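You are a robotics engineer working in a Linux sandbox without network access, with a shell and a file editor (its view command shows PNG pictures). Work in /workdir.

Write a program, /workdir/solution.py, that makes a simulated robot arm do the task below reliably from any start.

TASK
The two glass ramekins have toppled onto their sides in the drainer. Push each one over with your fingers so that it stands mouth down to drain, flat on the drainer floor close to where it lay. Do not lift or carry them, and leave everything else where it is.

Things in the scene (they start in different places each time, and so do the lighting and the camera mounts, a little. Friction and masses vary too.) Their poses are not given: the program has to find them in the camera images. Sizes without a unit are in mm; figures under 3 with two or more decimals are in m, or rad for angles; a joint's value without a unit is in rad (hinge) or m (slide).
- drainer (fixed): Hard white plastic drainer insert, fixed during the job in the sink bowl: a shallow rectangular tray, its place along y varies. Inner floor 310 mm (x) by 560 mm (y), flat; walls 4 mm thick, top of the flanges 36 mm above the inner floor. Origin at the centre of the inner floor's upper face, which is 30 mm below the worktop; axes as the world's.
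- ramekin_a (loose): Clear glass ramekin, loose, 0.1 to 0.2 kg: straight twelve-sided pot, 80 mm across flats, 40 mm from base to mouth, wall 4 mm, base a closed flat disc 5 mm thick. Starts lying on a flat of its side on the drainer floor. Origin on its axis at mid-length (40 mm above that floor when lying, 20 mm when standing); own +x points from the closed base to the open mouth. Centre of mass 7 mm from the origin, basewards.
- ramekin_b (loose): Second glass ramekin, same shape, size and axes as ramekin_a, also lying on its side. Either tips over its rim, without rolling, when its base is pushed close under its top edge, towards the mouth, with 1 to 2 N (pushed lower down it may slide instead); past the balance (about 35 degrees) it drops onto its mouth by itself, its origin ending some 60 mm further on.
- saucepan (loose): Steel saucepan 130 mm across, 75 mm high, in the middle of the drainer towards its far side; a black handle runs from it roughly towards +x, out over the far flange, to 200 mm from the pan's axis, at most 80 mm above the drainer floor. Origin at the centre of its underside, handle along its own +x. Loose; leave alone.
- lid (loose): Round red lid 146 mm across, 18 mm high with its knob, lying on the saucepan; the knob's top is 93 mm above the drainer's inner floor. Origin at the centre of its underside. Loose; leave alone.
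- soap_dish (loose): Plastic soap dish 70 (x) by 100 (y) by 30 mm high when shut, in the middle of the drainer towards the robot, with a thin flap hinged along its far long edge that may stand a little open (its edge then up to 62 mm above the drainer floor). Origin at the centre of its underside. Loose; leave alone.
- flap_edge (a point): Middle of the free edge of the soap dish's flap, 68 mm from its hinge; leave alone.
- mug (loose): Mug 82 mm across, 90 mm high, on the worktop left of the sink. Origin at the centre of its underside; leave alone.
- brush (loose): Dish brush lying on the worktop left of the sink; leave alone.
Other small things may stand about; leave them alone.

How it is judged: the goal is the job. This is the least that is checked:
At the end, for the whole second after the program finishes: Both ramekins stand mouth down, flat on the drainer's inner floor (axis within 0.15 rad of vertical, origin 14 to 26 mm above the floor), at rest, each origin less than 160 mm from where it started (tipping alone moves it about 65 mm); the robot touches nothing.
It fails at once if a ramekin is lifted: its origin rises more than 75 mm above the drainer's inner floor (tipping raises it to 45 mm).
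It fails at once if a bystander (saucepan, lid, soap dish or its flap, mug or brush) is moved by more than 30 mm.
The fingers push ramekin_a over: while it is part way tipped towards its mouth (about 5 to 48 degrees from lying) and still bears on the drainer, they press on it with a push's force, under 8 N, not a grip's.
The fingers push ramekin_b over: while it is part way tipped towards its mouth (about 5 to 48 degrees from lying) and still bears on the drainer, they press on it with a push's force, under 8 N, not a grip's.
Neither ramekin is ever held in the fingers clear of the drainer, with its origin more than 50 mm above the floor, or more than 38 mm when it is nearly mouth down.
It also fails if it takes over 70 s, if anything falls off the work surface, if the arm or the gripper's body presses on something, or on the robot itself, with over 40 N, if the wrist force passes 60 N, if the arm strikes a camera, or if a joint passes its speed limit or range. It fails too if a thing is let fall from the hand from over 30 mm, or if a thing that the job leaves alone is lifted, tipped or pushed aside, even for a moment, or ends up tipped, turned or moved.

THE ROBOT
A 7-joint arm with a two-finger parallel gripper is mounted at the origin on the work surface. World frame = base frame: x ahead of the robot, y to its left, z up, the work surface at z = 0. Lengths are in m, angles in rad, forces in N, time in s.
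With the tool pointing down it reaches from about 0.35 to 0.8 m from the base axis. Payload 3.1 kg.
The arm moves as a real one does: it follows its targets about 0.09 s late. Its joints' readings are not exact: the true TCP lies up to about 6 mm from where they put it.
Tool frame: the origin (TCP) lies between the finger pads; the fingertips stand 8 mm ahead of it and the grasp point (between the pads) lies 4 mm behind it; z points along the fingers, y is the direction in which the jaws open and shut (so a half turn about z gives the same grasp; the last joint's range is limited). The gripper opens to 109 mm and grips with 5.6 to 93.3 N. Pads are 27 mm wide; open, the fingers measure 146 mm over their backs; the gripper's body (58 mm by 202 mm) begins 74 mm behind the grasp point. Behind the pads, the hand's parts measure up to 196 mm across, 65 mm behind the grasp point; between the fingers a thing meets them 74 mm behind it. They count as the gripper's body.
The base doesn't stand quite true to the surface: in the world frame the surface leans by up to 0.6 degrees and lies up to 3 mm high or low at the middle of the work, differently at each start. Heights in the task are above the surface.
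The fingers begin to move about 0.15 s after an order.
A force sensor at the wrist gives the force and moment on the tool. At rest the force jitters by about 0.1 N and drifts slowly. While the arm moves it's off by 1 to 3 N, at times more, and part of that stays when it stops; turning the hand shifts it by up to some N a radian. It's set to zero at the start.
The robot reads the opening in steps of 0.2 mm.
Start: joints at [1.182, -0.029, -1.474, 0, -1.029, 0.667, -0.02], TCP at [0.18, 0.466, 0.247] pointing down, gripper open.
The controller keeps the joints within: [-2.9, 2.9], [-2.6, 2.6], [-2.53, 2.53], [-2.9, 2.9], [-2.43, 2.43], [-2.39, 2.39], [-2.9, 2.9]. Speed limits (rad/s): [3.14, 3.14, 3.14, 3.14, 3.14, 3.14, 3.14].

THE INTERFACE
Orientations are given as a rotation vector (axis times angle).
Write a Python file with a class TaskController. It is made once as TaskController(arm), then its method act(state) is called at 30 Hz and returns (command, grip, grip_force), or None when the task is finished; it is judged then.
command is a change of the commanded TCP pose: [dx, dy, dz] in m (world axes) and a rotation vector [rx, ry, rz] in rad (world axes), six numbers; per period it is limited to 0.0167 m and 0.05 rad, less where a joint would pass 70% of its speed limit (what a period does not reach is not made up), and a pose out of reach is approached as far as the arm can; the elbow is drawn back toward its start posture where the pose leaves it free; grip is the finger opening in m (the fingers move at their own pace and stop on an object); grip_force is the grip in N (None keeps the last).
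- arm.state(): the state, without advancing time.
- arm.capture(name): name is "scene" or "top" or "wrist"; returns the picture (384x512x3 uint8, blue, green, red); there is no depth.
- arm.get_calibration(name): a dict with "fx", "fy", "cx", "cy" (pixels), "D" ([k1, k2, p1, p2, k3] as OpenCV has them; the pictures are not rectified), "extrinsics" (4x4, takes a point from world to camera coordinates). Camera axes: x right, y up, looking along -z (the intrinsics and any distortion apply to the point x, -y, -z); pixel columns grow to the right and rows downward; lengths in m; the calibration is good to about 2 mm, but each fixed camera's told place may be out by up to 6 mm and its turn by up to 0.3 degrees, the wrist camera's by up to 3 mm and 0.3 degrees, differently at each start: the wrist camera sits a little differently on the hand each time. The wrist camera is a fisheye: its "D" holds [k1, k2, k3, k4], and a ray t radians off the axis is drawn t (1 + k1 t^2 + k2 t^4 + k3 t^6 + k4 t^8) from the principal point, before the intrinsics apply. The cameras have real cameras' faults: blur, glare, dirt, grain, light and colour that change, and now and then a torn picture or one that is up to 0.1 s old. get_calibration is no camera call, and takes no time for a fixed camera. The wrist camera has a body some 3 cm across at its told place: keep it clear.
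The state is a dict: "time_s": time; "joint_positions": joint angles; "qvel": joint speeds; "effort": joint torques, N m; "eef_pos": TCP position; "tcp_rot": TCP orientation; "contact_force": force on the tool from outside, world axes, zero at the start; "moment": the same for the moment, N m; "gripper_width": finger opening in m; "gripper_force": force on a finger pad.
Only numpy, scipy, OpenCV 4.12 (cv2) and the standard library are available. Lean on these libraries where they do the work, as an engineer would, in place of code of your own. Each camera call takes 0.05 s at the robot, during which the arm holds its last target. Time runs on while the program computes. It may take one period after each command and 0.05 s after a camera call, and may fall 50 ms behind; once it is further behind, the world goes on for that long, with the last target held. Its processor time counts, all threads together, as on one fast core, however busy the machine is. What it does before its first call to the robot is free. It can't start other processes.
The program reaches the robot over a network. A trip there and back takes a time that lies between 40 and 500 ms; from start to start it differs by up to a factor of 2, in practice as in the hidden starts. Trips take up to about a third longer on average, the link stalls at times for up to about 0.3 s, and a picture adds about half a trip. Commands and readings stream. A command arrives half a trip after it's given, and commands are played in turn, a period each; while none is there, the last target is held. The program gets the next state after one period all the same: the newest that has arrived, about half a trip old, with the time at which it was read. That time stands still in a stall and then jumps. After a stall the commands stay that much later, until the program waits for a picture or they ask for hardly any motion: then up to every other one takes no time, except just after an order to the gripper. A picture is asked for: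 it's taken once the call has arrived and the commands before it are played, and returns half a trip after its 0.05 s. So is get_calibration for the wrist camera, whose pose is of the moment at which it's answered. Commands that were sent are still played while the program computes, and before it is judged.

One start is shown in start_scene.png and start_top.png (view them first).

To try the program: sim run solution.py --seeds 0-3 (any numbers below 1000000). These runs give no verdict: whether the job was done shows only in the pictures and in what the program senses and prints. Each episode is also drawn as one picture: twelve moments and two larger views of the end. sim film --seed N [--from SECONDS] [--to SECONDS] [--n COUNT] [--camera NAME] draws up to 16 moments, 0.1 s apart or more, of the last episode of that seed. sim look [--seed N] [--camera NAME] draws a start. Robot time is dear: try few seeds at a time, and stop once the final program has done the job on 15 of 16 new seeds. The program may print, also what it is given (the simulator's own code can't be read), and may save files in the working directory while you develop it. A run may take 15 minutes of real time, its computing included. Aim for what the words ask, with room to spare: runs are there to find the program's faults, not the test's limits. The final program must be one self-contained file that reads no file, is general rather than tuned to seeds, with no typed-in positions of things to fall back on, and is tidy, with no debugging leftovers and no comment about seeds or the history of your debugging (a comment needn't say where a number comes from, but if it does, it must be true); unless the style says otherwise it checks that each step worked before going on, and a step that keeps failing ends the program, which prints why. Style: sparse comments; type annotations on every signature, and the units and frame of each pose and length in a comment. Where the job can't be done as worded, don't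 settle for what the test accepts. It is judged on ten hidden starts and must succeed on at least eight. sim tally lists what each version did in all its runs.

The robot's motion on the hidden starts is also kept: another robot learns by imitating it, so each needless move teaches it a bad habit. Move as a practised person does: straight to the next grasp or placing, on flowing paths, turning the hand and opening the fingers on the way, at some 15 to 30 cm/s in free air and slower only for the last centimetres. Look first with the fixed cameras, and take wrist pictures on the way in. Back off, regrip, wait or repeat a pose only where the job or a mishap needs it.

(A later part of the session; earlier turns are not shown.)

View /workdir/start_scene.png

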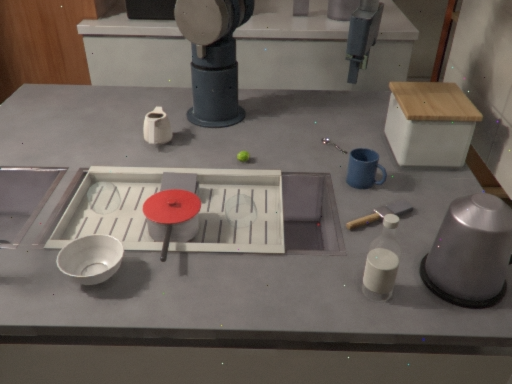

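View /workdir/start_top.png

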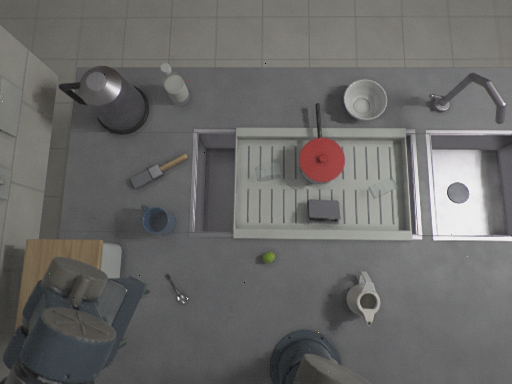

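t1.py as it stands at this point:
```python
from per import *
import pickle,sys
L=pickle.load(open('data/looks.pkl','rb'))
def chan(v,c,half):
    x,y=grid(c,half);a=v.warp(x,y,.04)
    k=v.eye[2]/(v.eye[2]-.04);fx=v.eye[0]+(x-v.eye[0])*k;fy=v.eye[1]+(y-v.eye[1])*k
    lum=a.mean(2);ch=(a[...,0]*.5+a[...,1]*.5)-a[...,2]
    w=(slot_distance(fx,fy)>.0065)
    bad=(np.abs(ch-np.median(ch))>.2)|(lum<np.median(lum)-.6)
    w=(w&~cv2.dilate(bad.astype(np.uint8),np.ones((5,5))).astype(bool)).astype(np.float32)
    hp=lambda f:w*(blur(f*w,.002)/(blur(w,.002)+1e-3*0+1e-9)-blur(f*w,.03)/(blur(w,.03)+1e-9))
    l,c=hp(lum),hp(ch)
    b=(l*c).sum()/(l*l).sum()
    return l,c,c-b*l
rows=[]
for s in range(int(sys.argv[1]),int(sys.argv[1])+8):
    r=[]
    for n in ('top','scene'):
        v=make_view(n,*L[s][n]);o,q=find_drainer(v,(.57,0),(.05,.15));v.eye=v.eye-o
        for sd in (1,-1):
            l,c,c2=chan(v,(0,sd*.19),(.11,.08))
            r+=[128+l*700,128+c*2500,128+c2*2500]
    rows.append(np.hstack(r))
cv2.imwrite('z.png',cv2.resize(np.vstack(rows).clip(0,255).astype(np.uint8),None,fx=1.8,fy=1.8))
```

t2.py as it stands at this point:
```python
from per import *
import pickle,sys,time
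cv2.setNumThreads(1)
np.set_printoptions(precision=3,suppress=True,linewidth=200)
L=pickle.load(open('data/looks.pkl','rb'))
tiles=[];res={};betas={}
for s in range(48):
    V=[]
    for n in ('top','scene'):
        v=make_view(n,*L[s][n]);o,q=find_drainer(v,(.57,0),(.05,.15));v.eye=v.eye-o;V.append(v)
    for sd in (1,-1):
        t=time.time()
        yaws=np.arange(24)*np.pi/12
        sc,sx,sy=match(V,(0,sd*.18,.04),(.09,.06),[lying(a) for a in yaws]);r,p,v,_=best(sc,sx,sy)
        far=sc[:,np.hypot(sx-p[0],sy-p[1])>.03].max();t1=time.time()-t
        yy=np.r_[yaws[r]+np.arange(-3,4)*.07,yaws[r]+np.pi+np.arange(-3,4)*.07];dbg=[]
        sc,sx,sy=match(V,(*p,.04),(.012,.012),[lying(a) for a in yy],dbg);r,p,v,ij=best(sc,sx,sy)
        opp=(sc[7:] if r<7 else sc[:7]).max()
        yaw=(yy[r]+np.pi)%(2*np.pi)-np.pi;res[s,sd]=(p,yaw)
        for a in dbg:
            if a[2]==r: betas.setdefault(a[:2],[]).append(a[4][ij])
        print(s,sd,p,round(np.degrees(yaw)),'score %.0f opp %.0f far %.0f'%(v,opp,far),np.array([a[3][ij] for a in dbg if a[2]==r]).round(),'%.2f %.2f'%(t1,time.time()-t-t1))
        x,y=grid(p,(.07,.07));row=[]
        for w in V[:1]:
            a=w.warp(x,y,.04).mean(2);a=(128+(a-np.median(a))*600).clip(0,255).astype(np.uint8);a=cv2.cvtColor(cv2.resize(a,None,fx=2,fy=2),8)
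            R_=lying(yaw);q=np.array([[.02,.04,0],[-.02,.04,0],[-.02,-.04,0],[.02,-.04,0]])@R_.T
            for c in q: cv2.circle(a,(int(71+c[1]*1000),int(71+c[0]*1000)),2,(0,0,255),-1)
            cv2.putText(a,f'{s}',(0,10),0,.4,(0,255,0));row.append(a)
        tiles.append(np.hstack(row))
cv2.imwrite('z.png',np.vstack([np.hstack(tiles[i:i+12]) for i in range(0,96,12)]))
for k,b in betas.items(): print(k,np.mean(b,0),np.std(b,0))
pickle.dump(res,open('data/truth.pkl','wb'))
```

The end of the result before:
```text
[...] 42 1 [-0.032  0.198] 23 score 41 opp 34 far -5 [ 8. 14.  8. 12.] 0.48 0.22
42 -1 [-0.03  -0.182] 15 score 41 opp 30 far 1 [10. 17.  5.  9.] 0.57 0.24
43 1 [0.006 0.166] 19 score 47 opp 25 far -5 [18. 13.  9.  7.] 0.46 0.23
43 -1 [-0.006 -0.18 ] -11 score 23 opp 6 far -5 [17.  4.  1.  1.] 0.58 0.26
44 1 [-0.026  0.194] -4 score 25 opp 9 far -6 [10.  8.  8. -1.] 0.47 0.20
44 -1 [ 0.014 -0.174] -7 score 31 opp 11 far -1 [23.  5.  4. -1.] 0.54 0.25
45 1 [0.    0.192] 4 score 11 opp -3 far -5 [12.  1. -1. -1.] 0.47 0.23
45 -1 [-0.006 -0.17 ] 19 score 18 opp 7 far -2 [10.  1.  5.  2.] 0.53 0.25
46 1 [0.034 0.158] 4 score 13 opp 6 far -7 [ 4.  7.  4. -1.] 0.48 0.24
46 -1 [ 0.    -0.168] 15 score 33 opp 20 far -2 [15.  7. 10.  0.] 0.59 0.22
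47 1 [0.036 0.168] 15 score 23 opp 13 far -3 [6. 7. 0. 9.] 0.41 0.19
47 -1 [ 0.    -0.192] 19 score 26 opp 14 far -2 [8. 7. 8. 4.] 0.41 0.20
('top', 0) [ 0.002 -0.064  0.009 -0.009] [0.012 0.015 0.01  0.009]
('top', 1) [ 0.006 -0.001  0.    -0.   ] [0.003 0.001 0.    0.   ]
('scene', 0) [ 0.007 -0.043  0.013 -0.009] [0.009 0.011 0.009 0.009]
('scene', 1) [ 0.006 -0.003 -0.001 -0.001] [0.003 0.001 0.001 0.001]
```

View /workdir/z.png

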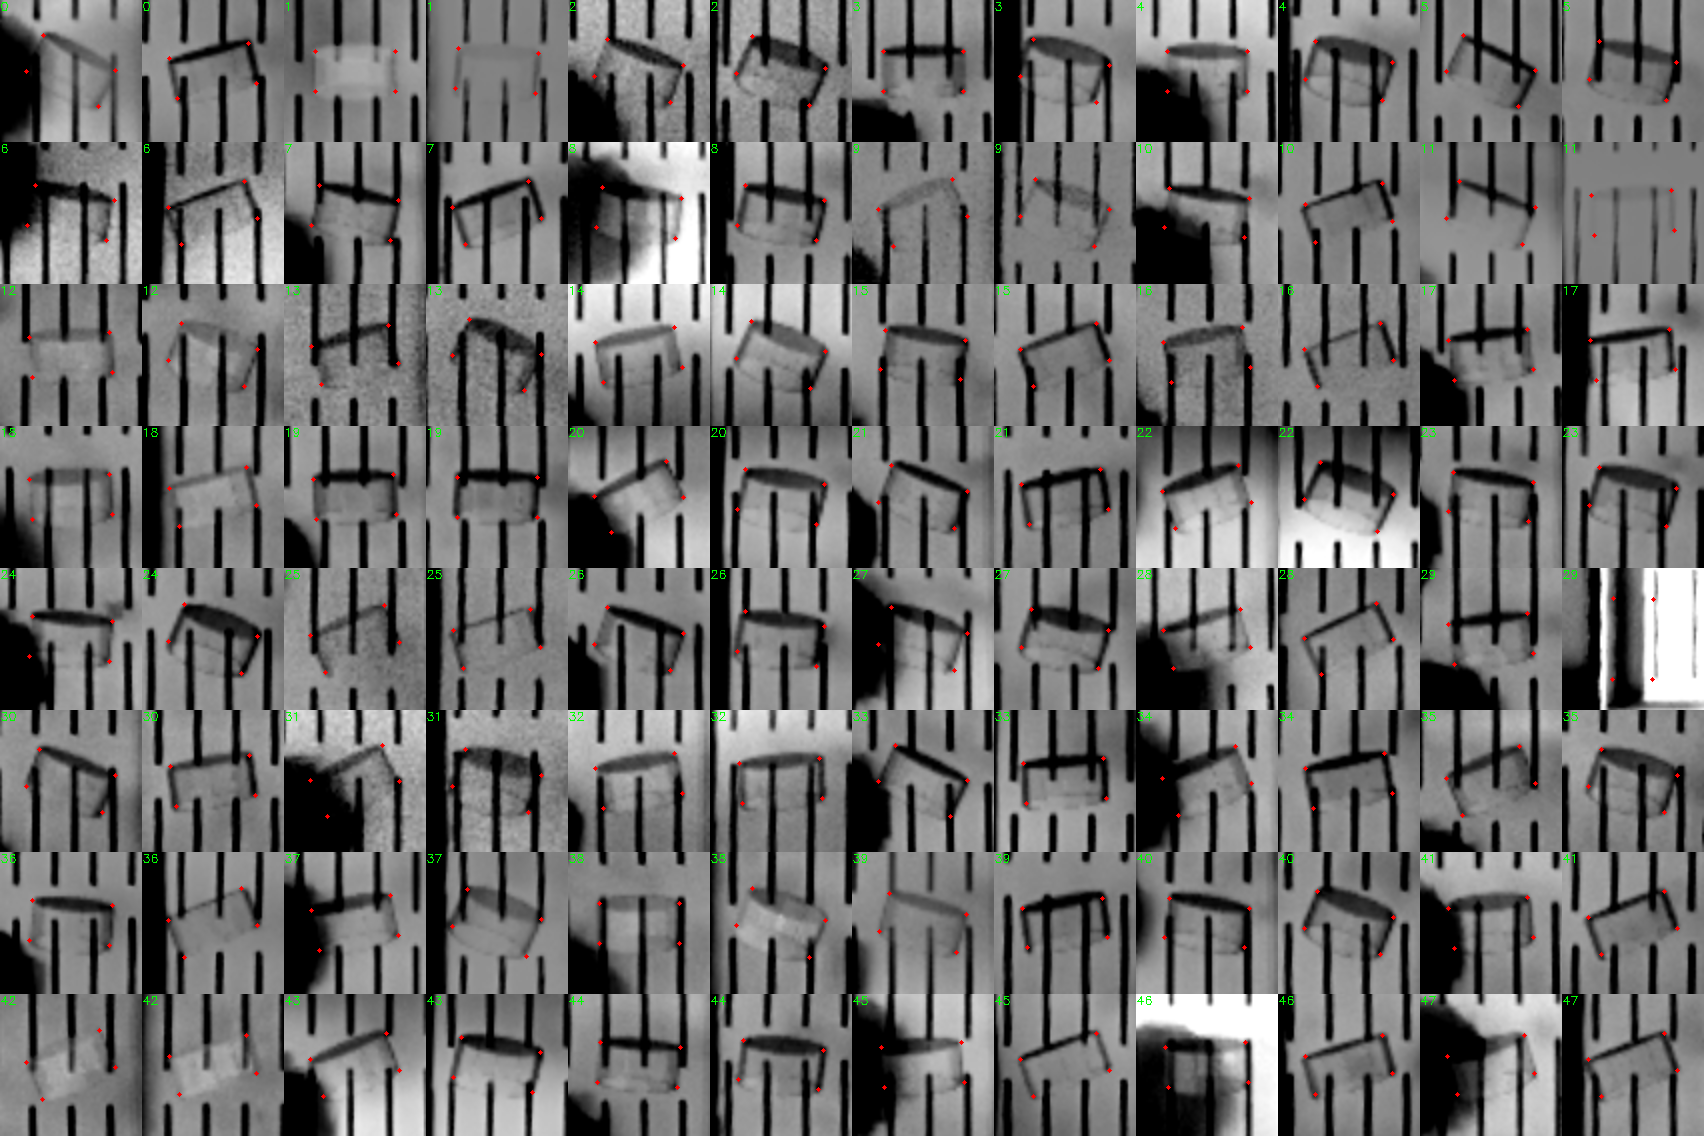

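```bash
cd /workdir; cat > solution.py <<'E'
"""Tip two glass ramekins onto their mouths with the shut fingers.

The slots in the drainer's floor tie each camera to the drainer. The glass is found by
matching a rendered model against the faint shade and tint that it adds to the floor.

Lengths are in m, angles in rad, times in s, forces in N. Frames:
  world    the robot's base frame, as its joint readings give it
  drainer  origin at the centre of the drainer's inner floor, axes as the world's
  own      a ramekin's: origin at mid-length of its axis, +x from base to mouth
"""
from collections.abc import Generator, Sequence
from dataclasses import dataclass, replace
from typing import Any

import cv2
import numpy as np
from scipy import ndimage, optimize, sparse, special
from scipy.spatial.transform import Rotation

Array = np.ndarray
Command = tuple[Array, float, float]

# Ramekin, m.
RADIUS, LENGTH, WALL, BASE = 0.040, 0.040, 0.004, 0.005
# Drainer, m: the floor's height in the world frame, the rest in the drainer frame.
FLOOR_Z = -0.030
FLOOR_HALF = (0.155, 0.280)
FLANGE_Z = 0.036
SLOT_PITCH, SLOT_LAST_Y, SLOT_MID_X, SLOT_HALF = 0.040, 0.240, 0.076, 0.055
MIDDLE_HALF = 0.075  # half width in y of the strip taken by saucepan and soap dish
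# Where the drainer is sought: the arm's working area, world x and y, m.
WORK_CENTRE, WORK_HALF = (0.575, 0.0), (0.225, 0.300)

CELL = 0.0025  # m, pitch of the level grids on which pictures are compared
MIN_SLOT_MATCH = 0.35  # correlation
SEEN, SURE = 6.0, 12.0  # log likelihood ratios of glass against bare floor
MOUTH_MARGIN = 3.0  # log likelihood ratio of one end being the mouth against the other

PERIOD = 1 / 30
FINGER_HALF, FINGER_AHEAD = 0.0135, 0.008  # m from the TCP, along tool x and tool z
HOVER_Z = 0.140  # m, TCP above the floor, clear of the lid
PUSH_Z = 0.066  # m, fingertips above the floor at first touch
STANDOFF = 0.018  # m, fingers to base while coming down
FOLLOW_THROUGH = 0.020  # m, level push on from the top of the arc
FREE_SPEED, DESCENT_SPEED, PUSH_SPEED = 0.27, 0.14, 0.065  # m/s
TURN_SPEED = 1.0  # rad/s
BLEND = 0.09  # s, smoothing of corners, starts and stops
BUMP_FORCE = 10.0
GRIP_FORCE = 20.0
ATTEMPTS = 3


class StepFailed(Exception):
    pass


@dataclass(frozen=True)
class Channel:
    """A log-colour signal, and what a layer of glass adds to it, per feature of render()."""
    mix: tuple[float, float, float]  # blue, green, red
    band: tuple[float, float]  # m, blurs whose difference is compared
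    noise_floor: float
    mean: tuple[float, ...]
    spread: tuple[float, ...]


SHADE = Channel((1 / 3, 1 / 3, 1 / 3), (0.002, 0.009), 0.004,
                (0.004, -0.055, 0.0, 0.0), (0.015, 0.020, 0.015, 0.015))
TINT = Channel((0.5, 0.5, -1.0), (0.003, 0.018), 0.0015,
               (0.006, -0.002, 0.0, 0.0), (0.004, 0.003, 0.0015, 0.0015))


@dataclass(frozen=True)
class View:
    image: Array  # log of blue, green, red
    intrinsics: Array
    distortion: Array
    rotation: Array  # world axes to OpenCV's camera axes
    eye: Array  # m, the camera's place: world frame as taken, drainer frame once moved

    def moved_to(self, origin: Array) -> "View":
        """The same view in the frame that has its origin (m) there."""
        return replace(self, eye=self.eye - origin)

    def on_plane(self, x: Array, y: Array, z: float) -> Array:
        """The picture resampled on the level grid x, y at height z (m, frame of eye)."""
        first = np.array([x[0, 0], y[0, 0], z]) - self.eye
        rays = self.rotation @ np.column_stack([[0, CELL, 0], [CELL, 0, 0], first])
        lens = cv2.fisheye if len(self.distortion) == 4 else cv2
        u, v = lens.initUndistortRectifyMap(self.intrinsics, self.distortion, np.linalg.inv(rays),
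                                            np.eye(3), x.shape[::-1], cv2.CV_32FC1)
        return cv2.remap(self.image, u, v, cv2.INTER_LINEAR)


@dataclass(frozen=True)
class Sighting:
    place: Array  # m, the ramekin's origin, drainer x and y
    yaw: float  # rad, heading of its mouth, if it lies
    score: float
    margin: float = 0.0  # lead in score over the mouth being at the other end


def make_view(frames: Sequence[Array], calibration: dict[str, Any], pose: Array) -> View:
    """pose: 4x4, camera to world, m."""
    image = np.mean(frames, axis=0, dtype=np.float32)
    median = cv2.medianBlur(image, 3)
    distortion = np.asarray(calibration["D"], float)
    if len(distortion) == 4:  # the wrist camera's pixels are much finer than the grid
        image = cv2.GaussianBlur(median, (0, 0), 1.0)
    intrinsics = np.array([[calibration["fx"], 0, calibration["cx"]],
                           [0, calibration["fy"], calibration["cy"]], [0, 0, 1]])
    rotation = np.diag([1, -1, -1]) @ pose[:3, :3].T
    return View(np.log(image + 4), intrinsics, distortion, rotation, pose[:3, 3])


def snap(lengths: Sequence[float]) -> Array:
    return np.round(np.asarray(lengths) / CELL) * CELL


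def grid(centre: Sequence[float], half: Sequence[float]) -> tuple[Array, Array]:
    """x and y (m) of the cells within half of centre; rows run along x."""
    xs, ys = (np.float32(c + np.arange(-h, h + CELL / 2, CELL)) for c, h in zip(centre, snap(half)))
    return np.meshgrid(xs, ys, indexing="ij")


def blur(field: Array, sigma: float) -> Array:
    """sigma in m."""
    size = 2 * int(np.ceil(2.5 * sigma / CELL)) + 1
    return cv2.GaussianBlur(field, (size, size), sigma / CELL)


def masked_blur(field: Array, mask: Array, sigma: float) -> Array:
    return blur(field * mask, sigma) / (blur(mask, sigma) + 1e-6)


def slot_distance(x: Array, y: Array) -> Array:
    """Distance (m) to the nearest slot's centre line, from drainer x, y."""
    column = np.clip(np.round(y / SLOT_PITCH) * SLOT_PITCH, -SLOT_LAST_Y, SLOT_LAST_Y)
    return np.hypot(np.maximum(np.abs(np.abs(x) - SLOT_MID_X) - SLOT_HALF, 0), y - column)


def slot_pattern(x: Array, y: Array) -> Array:
    return np.exp(-(slot_distance(x, y) / 0.004) ** 2) * (np.abs(y) > MIDDLE_HALF - 0.015)


def along_ray(eye: Array, x: Array, y: Array, z: float, to_z: float) -> tuple[Array, Array]:
    """Where the rays from eye through x, y, z meet the height to_z (m, any one frame)."""
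    scale = (to_z - eye[2]) / (z - eye[2])
    return eye[0] + (x - eye[0]) * scale, eye[1] + (y - eye[1]) * scale


def floor_in_sight(eye: Array, x: Array, y: Array) -> Array:
    """Which of the points x, y are floor that no wall hides from eye (m, drainer frame)."""
    inside = [(np.abs(u) < FLOOR_HALF[0] - 0.005) & (np.abs(v) < FLOOR_HALF[1] - 0.005)
              for u, v in ((x, y), along_ray(eye, x, y, 0.0, FLANGE_Z))]
    return inside[0] & inside[1]


def dark_lines(patch: Array) -> Array:
    """Strength of thin dark lines along x."""
    shade = blur(patch.mean(axis=2), 0.0015)
    return np.minimum(cv2.morphologyEx(shade, cv2.MORPH_BLACKHAT, np.ones((1, 7))), 0.2)


def unobstructed(patch: Array, floor: Array) -> Array:
    """The part of floor that is neither as dark as the hand nor as coloured as the lid."""
    if not floor.any():
        return floor
    shade, tint = patch @ SHADE.mix, patch @ TINT.mix
    dark = shade < np.percentile(shade[floor], 80) - 0.75
    coloured = np.abs(tint - np.median(tint[floor & ~dark])) > 0.2
    return floor & ~ndimage.binary_dilation(floor & (dark | coloured), iterations=2)


def search_drainer(view: View) -> tuple[float, Array]:
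    """The match and the drainer's rough origin (m, world frame)."""
    template = np.float32(slot_pattern(*grid((0, 0), FLOOR_HALF)))
    x, y = grid(WORK_CENTRE, snap(WORK_HALF) + snap(FLOOR_HALF))
    match = cv2.matchTemplate(dark_lines(view.on_plane(x, y, FLOOR_Z)), template, cv2.TM_CCORR_NORMED)
    _, best, _, (column, row) = cv2.minMaxLoc(match)
    x, y = grid(WORK_CENTRE, WORK_HALF)
    return best, np.array([x[row, column], y[row, column], FLOOR_Z])


def register(view: View, guess: Array, centre: Sequence[float], half: Sequence[float]) -> Array | None:
    """The drainer's origin (m, world frame) as this view has it, or None if the slots don't show.

    guess is that origin to within some 15 mm; centre and half (m, drainer) bound the floor used.
    """
    view = view.moved_to(guess)
    x, y = grid(centre, half)
    patch = view.on_plane(x, y, 0.0)
    floor = floor_in_sight(view.eye, x, y) & (np.abs(y) > MIDDLE_HALF + 0.02)
    floor = ndimage.binary_erosion(floor, iterations=3)
    floor &= unobstructed(cv2.dilate(patch, np.ones((1, 7))), floor)
    lines = dark_lines(patch)[floor]
    if lines.size < 200 or lines.std() < 1e-4:
        return None
    x, y = x[floor], y[floor]

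    def mismatch(error: Array) -> float:
        """error: of the guess (m), then a turn about centre (m at 0.2 m)."""
        u, v = along_ray(view.eye, x, y, 0.0, error[2])
        turn = error[3] / 0.2
        pattern = slot_pattern(u - error[0] - turn * (v - centre[1]), v - error[1] + turn * (u - centre[0]))
        return -np.corrcoef(pattern, lines)[0, 1]

    start = min((np.array([0, dy, 0, 0]) for dy in np.arange(-0.015, 0.016, 0.003)), key=mismatch)
    simplex = start + np.vstack([np.zeros(4), np.diag([0.005, 0.002, 0.005, 0.002])])
    fit = optimize.minimize(mismatch, start, method="Nelder-Mead",
                            options={"initial_simplex": simplex, "xatol": 3e-4, "fatol": 1e-3})
    plausible = -fit.fun > MIN_SLOT_MATCH and np.abs(fit.x).max() < 0.03
    return guess + fit.x[:3] if plausible else None


def glass_surface(pitch: float = 0.002) -> tuple[Array, Array, Array]:
    """Samples of a ramekin's faces: places (m, own frame), normals and areas (m2)."""
    half = np.array([LENGTH / 2, RADIUS * np.tan(np.pi / 12), WALL / 2])
    faces = []
    for turn in Rotation.from_euler("x", np.arange(12)[:, None] * np.pi / 6):
        for normal in np.array([[1, 0, 0], [-1, 0, 0], [0, 0, 1], [0, 0, -1]]):
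            counts = np.where(normal, 1, np.round(2 * half / pitch)).astype(int)
            ticks = [np.linspace(-h, h, 2 * n + 1)[1::2] for h, n in zip(half, counts)]
            points = np.stack(np.meshgrid(*ticks), axis=-1).reshape(-1, 3) + normal * half
            faces.append((turn.apply(points + [0, 0, RADIUS - WALL / 2]), turn.apply(normal),
                          np.prod(2 * half[normal == 0]) / len(points)))
    across = np.mgrid[-RADIUS:RADIUS:pitch, -RADIUS:RADIUS:pitch].reshape(2, -1).T + pitch / 2
    disc = across[np.linalg.norm(across, axis=1) < RADIUS]
    for sign, x in ((-1, -LENGTH / 2), (1, BASE - LENGTH / 2)):
        faces.append((np.insert(disc, 0, x, axis=1), np.array([sign, 0, 0]), pitch ** 2))
    points, normals, areas = zip(*faces)
    counts = [len(p) for p in points]
    return np.vstack(points), np.repeat(normals, counts, axis=0), np.repeat(areas, counts)


POINTS, NORMALS, AREAS = glass_surface()
FACE_OFFSETS = np.sum(POINTS * NORMALS, axis=1)


def render(eye: Array, origin: Array, attitude: Rotation, x: Array, y: Array) -> Array:
    """A ramekin as seen from eye, on the grid x, y through its origin (m, drainer frame).

    Four features a cell, each summed over the layers of glass there: 1, the layer's
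    steepness, and the x and y of its normal.
    """
    axes = attitude.as_matrix()
    facing = NORMALS @ ((eye - origin) @ axes) - FACE_OFFSETS
    front = facing > 0
    rays, normals = POINTS[front] @ axes.T + (origin - eye), NORMALS[front] @ axes.T
    scale = (origin[2] - eye[2]) / rays[:, 2]
    cover = AREAS[front] * facing[front] * scale ** 2 / -rays[:, 2] / CELL ** 2
    height, width = x.shape
    row = np.clip((rays[:, 0] * scale + eye[0] - x[0, 0]) / CELL, 0, height - 1.01)
    column = np.clip((rays[:, 1] * scale + eye[1] - y[0, 0]) / CELL, 0, width - 1.01)
    (down, row), (right, column) = np.modf(row), np.modf(column)
    cells = (row * width + column).astype(int)[:, None] + [0, 1, width, width + 1]
    shares = np.c_[(1 - down) * (1 - right), (1 - down) * right, down * (1 - right), down * right]
    splat = sparse.csc_array((shares.ravel(), cells.ravel(), np.arange(0, cells.size + 1, 4)),
                             shape=(x.size, len(cells)))
    features = cover[:, None] * np.c_[np.ones(len(cover)), 1 - normals[:, 2], normals[:, :2]]
    return np.float32(splat @ features).reshape(height, width, 4)


def signals(view: View, x: Array, y: Array, z: float) -> list[tuple[Channel, Array, Array]]:
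    """Each channel's band-passed signal and its weight, on the grid x, y, z (m, drainer frame)."""
    patch = view.on_plane(x, y, z)
    behind = along_ray(view.eye, x, y, z, 0.0)
    bare = floor_in_sight(view.eye, *behind) & (slot_distance(*behind) > 0.006)
    mask = np.float32(unobstructed(patch, bare))
    if not mask.any():
        return []
    result = []
    for channel in (SHADE, TINT):
        field = np.float32(patch @ channel.mix)
        fine, coarse = channel.band
        signal = masked_blur(field, mask, fine) - masked_blur(field, mask, coarse)
        # Weighing by local power keeps shadows' edges from drowning the glass.
        power = masked_blur(signal ** 2, mask, 0.006)
        variance = power + np.median(power[mask > 0]) + channel.noise_floor ** 2
        result.append((channel, signal, np.float32(mask / variance / (4 * np.pi * (fine / CELL) ** 2))))
    return result


def evidence(features: Array, channel: Channel, signal: Array, weight: Array) -> Array:
    """Log likelihood ratio of glass at each shift of features, the lighting integrated out."""
    spread = np.float32(channel.spread)
    mean = np.float32(channel.mean) / spread
    basis = (blur(features, channel.band[0]) - blur(features, channel.band[1])) * spread
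    power = basis ** 2 @ (1 + mean ** 2)
    mean_weight = np.maximum(cv2.matchTemplate(weight, power, cv2.TM_CCORR), 0) / power.sum()
    flat = basis.reshape(-1, 4)
    gains, modes = np.linalg.eigh(flat.T @ flat)
    total = np.zeros_like(mean_weight)
    for gain, mode in zip(gains, modes.T):
        response = cv2.matchTemplate(signal * weight, basis @ mode, cv2.TM_CCORR)
        prior, precision = mean @ mode, 1 + gain * mean_weight
        total += ((response + prior) ** 2 / precision - prior ** 2 - np.log(precision)) / 2
    return np.logaddexp(total, -2.0)  # a washed-out picture says little against glass


def match(views: Sequence[View], origin: Array, reach: Sequence[float],
          attitudes: Sequence[Rotation]) -> Array:
    """Scores by attitude and by cell of grid(origin, reach) (m, drainer frame)."""
    scores = np.zeros((len(attitudes), *grid(origin, reach)[0].shape))
    for view in views:
        slant = np.abs(view.eye - origin)[:2] / (view.eye[2] - origin[2])
        half = snap(RADIUS + 0.016 + origin[2] * slant)
        x, y = grid(origin, half)
        observed = signals(view, *grid(origin, half + snap(reach)), origin[2])
        for score, attitude in zip(scores, attitudes):
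            features = render(view.eye, origin, attitude, x, y)
            for channel, signal, weight in observed:
                score += evidence(features, channel, signal, weight)
    return scores


def best_lying(views: Sequence[View], centre: Sequence[float], reach: Sequence[float],
               yaws: Array) -> Sighting:
    """The likeliest lying ramekin within reach of centre (m, drainer), at one of yaws."""
    scores = match(views, np.array([*centre, RADIUS]), reach, Rotation.from_euler("z", yaws[:, None]))
    x, y = grid(centre, reach)
    turn, row, column = np.unravel_index(scores.argmax(), scores.shape)
    return Sighting(np.array([x[row, column], y[row, column]]), yaws[turn], scores.max())


def refine_lying(views: Sequence[View], rough: Sighting) -> Sighting:
    """Sharpen a sighting, and settle which end is the mouth."""
    reach = (0.010, 0.010)
    origin = np.array([*rough.place, RADIUS])
    yaws = rough.yaw + np.linspace(-0.2, 0.2, 5)
    scores = match(views, origin, reach, Rotation.from_euler("z", yaws[:, None]))
    belief = special.softmax(scores)
    x, y = grid(origin, reach)
    place = np.array([np.sum(belief * x), np.sum(belief * y)])
    yaw = belief.sum(axis=(1, 2)) @ yaws
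    reverse = best_lying(views, place, reach, np.array([yaw + np.pi]))
    margin = scores.max() - reverse.score
    return Sighting(place, yaw, scores.max(), margin) if margin >= 0 else replace(reverse, margin=-margin)


def find_lying(views: Sequence[View], side: int) -> Sighting:
    """The lying ramekin on the drainer's left (side 1) or right (side -1)."""
    inner, outer = MIDDLE_HALF + RADIUS, FLOOR_HALF[1] - RADIUS
    reach = (FLOOR_HALF[0] - 2 * RADIUS, (outer - inner) / 2)
    yaws = np.linspace(-np.pi, np.pi, 20, endpoint=False)
    return refine_lying(views, best_lying(views, (0.0, side * (inner + outer) / 2), reach, yaws))


def standing_scores(views: Sequence[View], centre: Array) -> tuple[float, float]:
    """Best scores mouth down and mouth up, near centre (m, drainer x and y)."""
    attitudes = Rotation.from_euler("y", [[np.pi / 2], [-np.pi / 2]])
    reach = (0.04, 0.04)
    scores = match(views, np.array([*centre, LENGTH / 2]), reach, attitudes)
    _, row, column = np.unravel_index(scores.argmax(), scores.shape)
    x, y = grid(centre, reach)
    scores = match(views, np.array([x[row, column], y[row, column], LENGTH / 2]), (0.005, 0.005), attitudes)
    return scores[0].max(), scores[1].max()


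def heading(yaw: float) -> Array:
    return np.array([np.cos(yaw), np.sin(yaw)])


def hand_yaw(ramekin: Sighting) -> float:
    """Heading (rad) of the hand's camera side: along the ramekin's axis, away from the robot."""
    return (ramekin.yaw + np.pi / 2) % np.pi - np.pi / 2


def pointing_down(yaw: float) -> Rotation:
    """Tool to world, with the camera side (tool -x) at the heading yaw."""
    return Rotation.from_euler("yz", [np.pi, yaw])


def push_path(ramekin: Sighting) -> list[tuple[Array, float]]:
    """TCP waypoints (m, drainer frame), each with the speed (m/s) on the way to it.

    The fingertips follow the arc that the touched spot draws about the rim's lowest edge,
    so that they neither rub down the base nor drag the ramekin along.
    """
    arm = np.hypot(LENGTH, PUSH_Z)
    behind, hover = -LENGTH - STANDOFF, HOVER_Z - FINGER_AHEAD
    # The fingertips' leading edge: m ahead of the pivot, m above the floor, m/s.
    steps = [(behind, hover, DESCENT_SPEED), (behind, PUSH_Z, DESCENT_SPEED)]
    steps += [(-arm * np.sin(a), arm * np.cos(a), PUSH_SPEED)
              for a in np.linspace(np.arctan2(LENGTH, PUSH_Z), 0, 6)]
    steps += [(FOLLOW_THROUGH, arm, PUSH_SPEED), (FOLLOW_THROUGH + 0.008, hover, DESCENT_SPEED)]
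    ahead = heading(ramekin.yaw)
    pivot = ramekin.place + LENGTH / 2 * ahead
    return [(np.array([*(pivot + (along - FINGER_HALF) * ahead), z + FINGER_AHEAD]), speed)
            for along, z, speed in steps]


def tool_pose(state: dict[str, Any]) -> Array:
    """4x4, tool to world, m."""
    pose = np.eye(4)
    pose[:3, :3] = Rotation.from_rotvec(state["tcp_rot"]).as_matrix()
    pose[:3, 3] = state["eef_pos"]
    return pose


class TaskController:
    def __init__(self, arm: Any) -> None:
        self.arm = arm
        self.state = arm.state()
        self.calibration = {name: arm.get_calibration(name) for name in ("top", "scene", "wrist")}
        self.pose = {name: np.linalg.inv(c["extrinsics"]) for name, c in self.calibration.items()}
        self.mount = np.linalg.inv(tool_pose(self.state)) @ self.pose["wrist"]  # camera to tool
        # The drainer's origin (m, world frame) as each camera has it; the arm goes by the wrist's.
        self.origin: dict[str, Array] = {}
        self.script = self.run()

    def act(self, state: dict[str, Any]) -> Command | None:
        self.state = state
        try:
            return next(self.script, None)
        except StepFailed as failure:
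            print(f"Stopped: {failure}")
            return None

    def run(self) -> Generator[Command, None, None]:
        views, ramekins = self.survey()
        for side, ramekin in ramekins.items():
            yield from self.turn_over(side, ramekin, views)
        print("Both ramekins stand mouth down.")

    def survey(self) -> tuple[list[View], dict[int, Sighting]]:
        """Find the drainer and both ramekins with the fixed cameras, the nearer ramekin first."""
        frames: dict[str, list[Array]] = {"top": [], "scene": []}
        views, ramekins = [], {}
        for _ in range(ATTEMPTS):
            for name, taken in frames.items():
                taken.append(self.arm.capture(name))
            raw = {name: make_view(taken, self.calibration[name], self.pose[name])
                   for name, taken in frames.items()}
            _, guess = max(map(search_drainer, raw.values()), key=lambda found: found[0])
            origins = {name: register(view, guess, (0, 0), FLOOR_HALF) for name, view in raw.items()}
            self.origin = {name: origin for name, origin in origins.items() if origin is not None}
            views = [raw[name].moved_to(origin) for name, origin in self.origin.items()]
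            if views:
                ramekins = {side: find_lying(views, side) for side in (1, -1)}
                if min(r.score for r in ramekins.values()) > SURE:
                    break
        if not views:
            raise StepFailed("the fixed cameras do not show the drainer")
        self.origin["wrist"] = np.array([*next(iter(self.origin.values()))[:2], FLOOR_Z])
        tcp = (self.state["eef_pos"] - self.origin["wrist"])[:2]
        return views, dict(sorted(ramekins.items(), key=lambda item: np.linalg.norm(item[1].place - tcp)))

    def turn_over(self, side: int, ramekin: Sighting, views: list[View]) -> Generator[Command, None, None]:
        name = "the left ramekin" if side > 0 else "the right ramekin"
        for _ in range(ATTEMPTS):
            yaw = hand_yaw(ramekin)
            spot = ramekin.place - (LENGTH / 2 + STANDOFF + FINGER_HALF) * heading(yaw)
            yield from self.move([(np.array([*spot, HOVER_Z]), FREE_SPEED)], yaw)
            ramekin = self.inspect(name, side, ramekin, views)
            if not (yield from self.move(push_path(ramekin), hand_yaw(ramekin), guarded=True)):
                print(f"Bumped into something at {name}; backing off.")
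                spot = (self.state["eef_pos"] - self.origin["wrist"])[:2]
                yield from self.move([(np.array([*spot, HOVER_Z]), DESCENT_SPEED)], hand_yaw(ramekin))
            still_lying, views = self.check(name, side, ramekin)
            if still_lying is None:
                return
            print(f"Not tipped yet: {name} still lies on its side.")
            ramekin = still_lying
        raise StepFailed(f"{name} did not tip over in {ATTEMPTS} pushes")

    def inspect(self, name: str, side: int, rough: Sighting, views: list[View]) -> Sighting:
        """Add wrist pictures to the views until the ramekin's pose is certain."""
        for _ in range(ATTEMPTS):
            views = views + [self.look("wrist", rough.place)]
            found = refine_lying(views, rough) if rough.score > SURE else find_lying(views, side)
            if found.score > SEEN and found.margin > MOUTH_MARGIN:
                print(f"Found {name} at {found.place.round(3)} m in the drainer, mouth towards "
                      f"{found.yaw:.2f} rad (score {found.score:.0f}, {found.margin:.0f} over the other end).")
                return found
        raise StepFailed(f"cannot make out {name} and its mouth")

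    def check(self, name: str, side: int, pushed: Sighting) -> tuple[Sighting | None, list[View]]:
        """None if the ramekin now stands mouth down, else where it lies; and the views used."""
        landing = pushed.place + (LENGTH / 2 + RADIUS) * heading(pushed.yaw)
        cameras = [camera for camera in ("scene", "wrist") if camera in self.origin]
        views: list[View] = []
        for _ in range(ATTEMPTS):
            views += [self.look(camera, landing) for camera in cameras]
            down, up = standing_scores(views, landing)
            lying = best_lying(views, (pushed.place + landing) / 2, (0.05, 0.03), np.array([pushed.yaw]))
            if down < SURE or down < lying.score:
                lying = find_lying(views, side)
            print(f"Scores for {name}: mouth down {down:.0f}, mouth up {up:.0f}, lying {lying.score:.0f}.")
            if down > max(SEEN, up, lying.score):
                return None, views
            if lying.score > max(SURE, down, up):
                return lying, views
        raise StepFailed(f"cannot see {name} either mouth down or lying")

    def look(self, camera: str, centre: Array) -> View:
        """A new view in the drainer frame. The wrist's is registered about centre (m, drainer)."""
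        frames = [self.arm.capture(camera)]
        if camera != "wrist":
            return make_view(frames, self.calibration[camera], self.pose[camera]).moved_to(self.origin[camera])
        view = make_view(frames, self.calibration[camera], tool_pose(self.arm.state()) @ self.mount)
        origin = register(view, self.origin[camera], (0.0, centre[1]), (FLOOR_HALF[0], 0.11))
        if origin is not None:
            self.origin[camera] = origin
        return view.moved_to(self.origin[camera])

    def move(self, waypoints: Sequence[tuple[Array, float]], yaw: float,
             guarded: bool = False) -> Generator[Command, None, bool]:
        """Flow from rest through waypoints (m, drainer frame; m/s), shutting the fingers and
        turning the hand to yaw on the way. False if a guarded move was stopped by a bump."""
        start = self.arm.state()
        points = np.array([start["eef_pos"]] + [point + self.origin["wrist"] for point, _ in waypoints])
        turn = (pointing_down(yaw) * Rotation.from_rotvec(start["tcp_rot"]).inv()).as_rotvec()
        spans = np.linalg.norm(np.diff(points, axis=0), axis=1) / [speed for _, speed in waypoints]
        spans[0] = max(spans[0], np.linalg.norm(turn) / TURN_SPEED, PERIOD / 10)
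        knots = np.r_[0, np.cumsum(spans)]
        poses = np.c_[points, np.outer(knots > 0, turn)]
        times = np.arange(-2.5 * BLEND, knots[-1] + 2.5 * BLEND + 3 * PERIOD, PERIOD)
        path = np.column_stack([np.interp(times, knots, column) for column in poses.T])
        path = ndimage.gaussian_filter1d(path, BLEND / PERIOD, axis=0, mode="nearest", truncate=2.5)
        for step in np.diff(path, axis=0, prepend=poses[:1]):
            if guarded and np.linalg.norm(self.state["contact_force"] - start["contact_force"]) > BUMP_FORCE:
                return False
            yield step, 0.0, GRIP_FORCE
        return True
E
cat > t3.py <<'E'
from solution import *
import pickle,sys,time,glob
cv2.setNumThreads(1)
np.set_printoptions(precision=4,suppress=True,linewidth=200)
L=pickle.load(open('data/looks.pkl','rb'));T=pickle.load(open('data/truth.pkl','rb'))
def fixed(d):
    raw={n:make_view(d[n][1][:1],d[n][0],np.linalg.inv(d[n][0]['extrinsics'])) for n in ('top','scene')}
    g=[search_drainer(v) for v in raw.values()];guess=max(g,key=lambda f:f[0])[1]
    o={n:register(v,guess,(0,0),FLOOR_HALF) for n,v in raw.items()}
    return [raw[n].moved_to(o[n]) for n in o if o[n] is not None],o,g
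if __name__=='__main__':
  for s in range(48):
    t=time.time();V,o,g=fixed(L[s]);t1=time.time()-t
    print(s,[round(a[0],2) for a in g],g[0][1]-g[1][1],*o.values(),end=' ')
    for sd in (1,-1):
        r=find_lying(V,sd);print('|',((r.place-T[s,sd][0])*1000).round(),round(np.degrees(r.yaw-T[s,sd][1])),round(r.score),round(r.margin),end=' ')
    print('%.2f %.2f'%(t1,time.time()-t))
  for f in sorted(glob.glob('data/c_*')):
    d=pickle.load(open(f,'rb'));V,o,g=fixed(d);print(o)
    R={sd:find_lying(V,sd) for sd in (1,-1)};print(R)
    for j,sd in ((1,1),(2,1),(3,1),(5,-1),(6,-1),(7,-1)):
        k,im,st=d['w'][j];v=make_view([im],k,np.linalg.inv(k['extrinsics']));t=time.time()
        og=register(v,np.r_[o['top'][:2],FLOOR_Z],(0,R[sd].place[1]),(.155,.11));t=time.time()-t
        print(j,og,round(t,2),refine_lying([v.moved_to(og)],R[sd]) if og is not None else None)
E
export OMP_NUM_THREADS=1 OPENBLAS_NUM_THREADS=1; python3 t3.py
```

```text
0 [0.84, 0.8] [0.0025 0.     0.    ] [ 0.574  -0.031  -0.0296] [ 0.5756 -0.0307 -0.029 ] | [-1. -1.] -1 23 12 | [-1.  0.] 1 41 24 0.10 0.81
1 [0.88, 0.79] [0.0025 0.     0.    ] [ 0.5739  0.0594 -0.0285] [ 0.5746  0.0594 -0.0298] | [ 1. -0.] 0 42 11 | [1. 0.] 1 23 14 0.08 0.76
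2 [0.85, 0.79] [0.0025 0.     0.    ] [ 0.5738 -0.0243 -0.0281] [ 0.5759 -0.0243 -0.029 ] | [ 1. -0.] 1 37 18 | [1. 2.] 0 31 19 0.06 0.69
3 [0.87, 0.78] [0.0025 0.     0.    ] [ 0.5737 -0.0657 -0.0287] [ 0.5775 -0.0654 -0.0284] | [-0.  1.] 0 44 17 | [-0. -1.] 1 36 21 0.07 0.77
4 [0.87, 0.81] [0.0025 0.     0.    ] [ 0.5737 -0.0157 -0.0288] [ 0.5778 -0.0155 -0.0284] | [ 1. -1.] 0 56 20 | [-0.  1.] -3 41 25 0.07 0.80
5 [0.87, 0.82] [0.0025 0.     0.    ] [ 0.5736  0.0418 -0.0279] [ 0.576   0.0419 -0.0294] | [0. 0.] 2 26 19 | [1. 1.] -3 30 19 0.08 0.80
6 [0.83, 0.8] [0. 0. 0.] [ 0.5735 -0.021  -0.029 ] [ 0.5766 -0.0208 -0.0289] | [-0. -2.] 0 23 11 | [ 1. -0.] -1 34 14 0.07 0.78
7 [0.83, 0.81] [0.0025 0.     0.    ] [ 0.5738  0.029  -0.0282] [ 0.576   0.0289 -0.029 ] | [ 1. -1.] -1 50 19 | [-1.  0.] -1 48 18 0.07 0.77
8 [0.81, 0.77] [0.0025 0.     0.    ] [ 0.5735  0.0743 -0.0286] [ 0.5777  0.0743 -0.0281] | [-0.  0.] 0 33 8 | [2. 0.] -1 25 17 0.07 0.74
9 [0.81, 0.81] [0.0025 0.     0.    ] [ 0.5738 -0.0309 -0.0274] [ 0.5771 -0.0307 -0.0287] | [ 1. -3.] 2 29 19 | [-0.  0.] -2 12 16 0.06 0.75
10 [0.86, 0.82] [0.0025 0.     0.    ] [ 0.5734 -0.0353 -0.0284] [ 0.5757 -0.0352 -0.0293] | [ 1. -2.] -2 38 14 | [ 0. -1.] 3 39 14 0.08 0.76
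11 [0.86, 0.81] [0.0025 0.     0.    ] [ 0.5737 -0.0195 -0.0284] [ 0.5752 -0.0197 -0.0292] | [ 2. -1.] 0 24 16 | [ 3. -0.] 179 12 1 0.06 0.77
12 [0.86, 0.84] [0.0025 0.     0.    ] [ 0.5737  0.0635 -0.0291] [ 0.5755  0.0635 -0.0301] | [-0.  1.] -3 56 23 | [ 1. -0.] 0 53 18 0.08 0.78
13 [0.87, 0.83] [0. 0. 0.] [ 0.5736  0.0399 -0.0288] [ 0.5761  0.0401 -0.0294] | [ 1. -0.] 3 33 17 | [1. 1.] -2 45 22 0.06 0.77
14 [0.87, 0.77] [0.0025 0.     0.    ] [ 0.5738 -0.0182 -0.0284] [ 0.576  -0.0181 -0.0293] | [ 0. -0.] 1 60 34 | [0. 1.] -2 45 25 0.08 0.78
15 [0.86, 0.84] [0.0025 0.     0.    ] [ 0.5739  0.0224 -0.0295] [ 0.5751  0.0225 -0.0298] | [-1.  0.] -1 49 27 | [ 1. -0.] -1 48 23 0.07 0.77
16 [0.85, 0.83] [0.0025 0.     0.    ] [ 0.5738 -0.0306 -0.0295] [ 0.5767 -0.0304 -0.0292] | [ 0. -1.] 1 40 30 | [0. 1.] -1 20 14 0.07 0.67
17 [0.88, 0.82] [0.0025 0.     0.    ] [ 0.5738 -0.0719 -0.0287] [ 0.5753 -0.0721 -0.0298] | [-0.  0.] -2 47 17 | [0. 0.] -2 34 21 0.06 0.68
18 [0.87, 0.83] [0.0025 0.     0.    ] [ 0.5737  0.0094 -0.0295] [ 0.5764  0.0095 -0.0293] | [-0.  0.] 2 33 16 | [-0.  1.] -3 38 18 0.07 0.69
19 [0.88, 0.84] [0. 0. 0.] [ 0.5737  0.0647 -0.0295] [ 0.5757  0.0648 -0.0294] | [-1. -0.] -2 57 26 | [-1. -2.] -1 59 25 0.06 0.66
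20 [0.84, 0.78] [0.0025 0.     0.    ] [ 0.5736  0.0038 -0.0281] [ 0.5755  0.0039 -0.0291] | [ 0. -0.] 3 41 19 | [1. 2.] -1 35 26 0.06 0.66
21 [0.87, 0.85] [0.0025 0.     0.    ] [ 0.5738  0.0268 -0.0286] [ 0.5757  0.0268 -0.0295] | [-1. -0.] 0 36 18 | [ 1. -0.] -3 39 18 0.06 0.66
22 [0.83, 0.8] [0. 0. 0.] [ 0.5733 -0.0658 -0.0288] [ 0.5759 -0.0656 -0.0289] | [ 1. -0.] -1 50 25 | [1. 1.] -1 40 24 0.06 0.67
23 [0.88, 0.81] [0.0025 0.     0.    ] [ 0.5735  0.0122 -0.0277] [ 0.5755  0.0125 -0.0292] | [ 1. -1.] -1 53 19 | [1. 1.] 2 46 20 0.06 0.67
24 [0.85, 0.78] [0.0025 0.     0.    ] [ 0.5736 -0.0388 -0.0284] [ 0.576  -0.0387 -0.0292] | [-1.  0.] -2 32 16 | [1. 2.] 0 43 27 0.07 0.67
25 [0.86, 0.78] [0.0025 0.     0.    ] [ 0.5737 -0.0713 -0.0294] [ 0.5753 -0.0713 -0.0297] | [ 0. -1.] 2 22 23 | [ 0. -1.] -2 12 12 0.06 0.65
26 [0.85, 0.77] [0.0025 0.     0.    ] [ 0.5738 -0.049  -0.0294] [ 0.5751 -0.0487 -0.0295] | [ 1. -0.] 1 32 19 | [ 1. -1.] 2 28 21 0.06 0.65
27 [0.83, 0.75] [0.0025 0.     0.    ] [ 0.5737 -0.0455 -0.0286] [ 0.577  -0.0452 -0.0285] | [-1. -1.] 2 17 14 | [1. 0.] 0 23 22 0.06 0.63
28 [0.86, 0.8] [0.0025 0.     0.    ] [ 0.5737  0.033  -0.0276] [ 0.577   0.0329 -0.0289] | [ 0. -2.] 3 17 11 | [ 0. -1.] -2 28 15 0.05 0.63
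29 [0.85, 0.84] [0.0025 0.     0.    ] [ 0.5735 -0.0267 -0.0283] [ 0.575  -0.0267 -0.03  ] | [0. 2.] -2 17 14 | [-1.  5.] 3 5 4 0.05 0.65
30 [0.87, 0.82] [0.0025 0.     0.    ] [ 0.5741 -0.0149 -0.0295] [ 0.5754 -0.0148 -0.0296] | [0. 1.] 1 26 20 | [0. 0.] -2 28 18 0.06 0.64
31 [0.86, 0.81] [0.0025 0.     0.    ] [ 0.5738 -0.0476 -0.0287] [ 0.5762 -0.0475 -0.0291] | [ 1. -1.] -1 34 17 | [-0.  1.] 1 30 21 0.06 0.65
32 [0.88, 0.82] [0.0025 0.     0.    ] [ 0.5738  0.007  -0.029 ] [ 0.5759  0.0073 -0.0292] | [1. 1.] -1 49 19 | [-1.  0.] -1 32 18 0.06 0.63
33 [0.87, 0.81] [0.0025 0.     0.    ] [ 0.5739 -0.0127 -0.0289] [ 0.5766 -0.0126 -0.0286] | [-0.  0.] 3 20 15 | [1. 1.] -1 24 12 0.05 0.62
34 [0.88, 0.84] [0.0025 0.     0.    ] [ 0.5738  0.045  -0.0294] [ 0.5758  0.0451 -0.0293] | [-0.  0.] 0 34 19 | [ 0. -1.] -2 41 21 0.06 0.62
35 [0.87, 0.79] [0.0025 0.     0.    ] [ 0.5738 -0.0203 -0.0291] [ 0.5764 -0.0202 -0.0288] | [0. 0.] 1 46 21 | [1. 0.] 1 55 34 0.06 0.64
36 [0.85, 0.76] [0.   0.04 0.  ] [ 0.5731 -0.0012 -0.0271] [ 0.5744 -0.0014 -0.0299] | [1. 1.] -2 29 19 | [  1. -40.] 3 14 5 0.06 0.66
37 [0.86, 0.79] [0.0025 0.     0.    ] [ 0.5738 -0.0037 -0.0287] [ 0.5751 -0.0037 -0.0296] | [-1. -1.] 1 37 22 | [-1. -1.] -1 27 22 0.06 0.65
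38 [0.89, 0.84] [0.0025 0.     0.    ] [ 0.574  -0.0577 -0.0295] [ 0.5764 -0.0576 -0.0292] | [ 1. -1.] 1 52 22 | [1. 0.] -1 50 28 0.06 0.67
39 [0.85, 0.81] [0.0025 0.     0.    ] [ 0.5735  0.0093 -0.0282] [ 0.5765  0.0096 -0.0286] | [0. 0.] 2 35 18 | [-1.  2.] 0 34 19 0.06 0.65
40 [0.86, 0.8] [0.0025 0.     0.    ] [ 0.5735  0.0042 -0.028 ] [ 0.5766  0.0042 -0.0288] | [-1. -1.] 0 45 26 | [-0.  0.] 1 52 32 0.06 0.65
41 [0.87, 0.8] [0.0025 0.     0.    ] [ 0.5734  0.0315 -0.0287] [ 0.5776  0.0317 -0.028 ] | [-0.  0.] -2 53 24 | [ 1. -0.] -1 50 20 0.06 0.63
42 [0.9, 0.83] [0.0025 0.     0.    ] [ 0.5738 -0.0002 -0.0288] [ 0.5761 -0.0002 -0.0295] | [-0. -0.] 0 41 9 | [0. 1.] 2 41 11 0.07 0.67
43 [0.85, 0.79] [0.0025 0.     0.    ] [ 0.5737 -0.0734 -0.0285] [ 0.5752 -0.0735 -0.0294] | [ 0. -1.] 4 51 26 | [-0.  0.] -1 29 20 0.06 0.66
44 [0.88, 0.84] [0.0025 0.     0.    ] [ 0.5739 -0.0399 -0.0294] [ 0.5757 -0.0398 -0.0293] | [-1. -1.] -1 31 19 | [1. 1.] 1 33 17 0.06 0.66
45 [0.87, 0.8] [0.0025 0.     0.    ] [ 0.5738 -0.0177 -0.0293] [ 0.577  -0.0176 -0.0288] | [0. 1.] 1 15 14 | [-1. -0.] -1 20 12 0.05 0.65
46 [0.81, 0.75] [0.0025 0.     0.    ] [ 0.5736 -0.0667 -0.0286] [ 0.5769 -0.0663 -0.0282] | [0. 2.] -2 16 8 | [1. 1.] -1 37 15 0.06 0.66
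47 [0.86, 0.82] [0.0025 0.     0.    ] [ 0.5737  0.0219 -0.0287] [ 0.5769  0.022  -0.0289] | [ 1. -1.] 1 26 12 | [0. 1.] 0 28 12 0.06 0.65
{'top': array([ 0.5742, -0.0305, -0.0283]), 'scene': array([ 0.5624, -0.0305, -0.023 ])}
{1: Sighting(place=array([0.0255, 0.1949]), yaw=np.float64(-0.4762553886042017), score=np.float64(18.51182723045349), margin=np.float64(10.793746709823608)), -1: Sighting(place=array([ 0.0025, -0.1594]), yaw=np.float64(0.21410506264543372), score=np.float64(39.5754508972168), margin=np.float64(24.486023366451263))}
1 [ 0.5751 -0.0297 -0.0249] 0.01 Sighting(place=array([0.0256, 0.1847], dtype=float32), yaw=np.float64(2.664539545943487), score=np.float64(-3.7071789503097534), margin=np.float64(0.07256877422332764))
2 [ 0.5729 -0.0303 -0.0245] 0.01 Sighting(place=array([0.0305, 0.1848], dtype=float32), yaw=np.float64(2.6652622298730844), score=np.float64(-3.8255969285964966), margin=np.float64(0.02197122573852539))
3 [ 0.5691 -0.0329 -0.0293] 0.02 Sighting(place=array([0.0355, 0.1848], dtype=float32), yaw=np.float64(2.666098471902437), score=np.float64(-3.8123430013656616), margin=np.float64(0.08200442790985107))
5 [ 0.5712 -0.0336 -0.0272] 0.02 Sighting(place=array([ 0.0025, -0.1594]), yaw=np.float64(0.2141681448778745), score=np.float64(-3.963471531867981), margin=np.float64(0.018195033073425293))
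6 [ 0.573  -0.0348 -0.0249] 0.02 Sighting(place=array([ 0.0015, -0.1592]), yaw=np.float64(0.2140350376287186), score=np.float64(0.09857797622680664), margin=np.float64(3.8884005546569824))
7 [ 0.5742 -0.0339 -0.0259] 0.02 Sighting(place=array([ 0.0023, -0.1584]), yaw=np.float64(0.21074354577420706), score=np.float64(2.319680690765381), margin=np.float64(6.114600658416748))
{'top': array([ 0.5659,  0.0729, -0.0343]), 'scene': array([ 0.5717,  0.0638, -0.0349])}
{1: Sighting(place=array([-0.015 ,  0.1731]), yaw=np.float64(0.012967305160474075), score=np.float64(61.621625900268555), margin=np.float64(13.957507133483887)), -1: Sighting(place=array([ 0.0027, -0.1997]), yaw=np.float64(-0.089693864294426), score=np.float64(37.4372718334198), margin=np.float64(24.914690256118774))}
1 [ 0.5741  0.0688 -0.0274] 0.02 Sighting(place=array([-0.0152,  0.1715]), yaw=np.float64(0.08539720722521357), score=np.float64(27.57209300994873), margin=np.float64(5.757943153381348))
2 [ 0.5734  0.068  -0.0274] 0.02 Sighting(place=array([-0.015 ,  0.1728]), yaw=np.float64(0.03525159412434981), score=np.float64(27.521240234375), margin=np.float64(6.199151992797852))
3 [ 0.5712  0.0656 -0.0315] 0.02 Sighting(place=array([-0.0138,  0.1736]), yaw=np.float64(0.040473869273740505), score=np.float64(24.118309020996094), margin=np.float64(5.5916337966918945))
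5 [ 0.5741  0.064  -0.0285] 0.02 Sighting(place=array([ 0.0022, -0.1988]), yaw=np.float64(-0.035695153247176536), score=np.float64(17.79750156402588), margin=np.float64(9.875524759292603))
6 [ 0.575   0.0629 -0.0259] 0.01 Sighting(place=array([ 0.0004, -0.1984]), yaw=np.float64(-0.06887359444940228), score=np.float64(26.74619960784912), margin=np.float64(12.273966789245605))
7 [ 0.5749  0.0643 -0.027 ] 0.01 Sighting(place=array([ 0.0028, -0.1992]), yaw=np.float64(-0.07627119222080211), score=np.float64(24.309057235717773), margin=np.float64(15.34633195400238))
```

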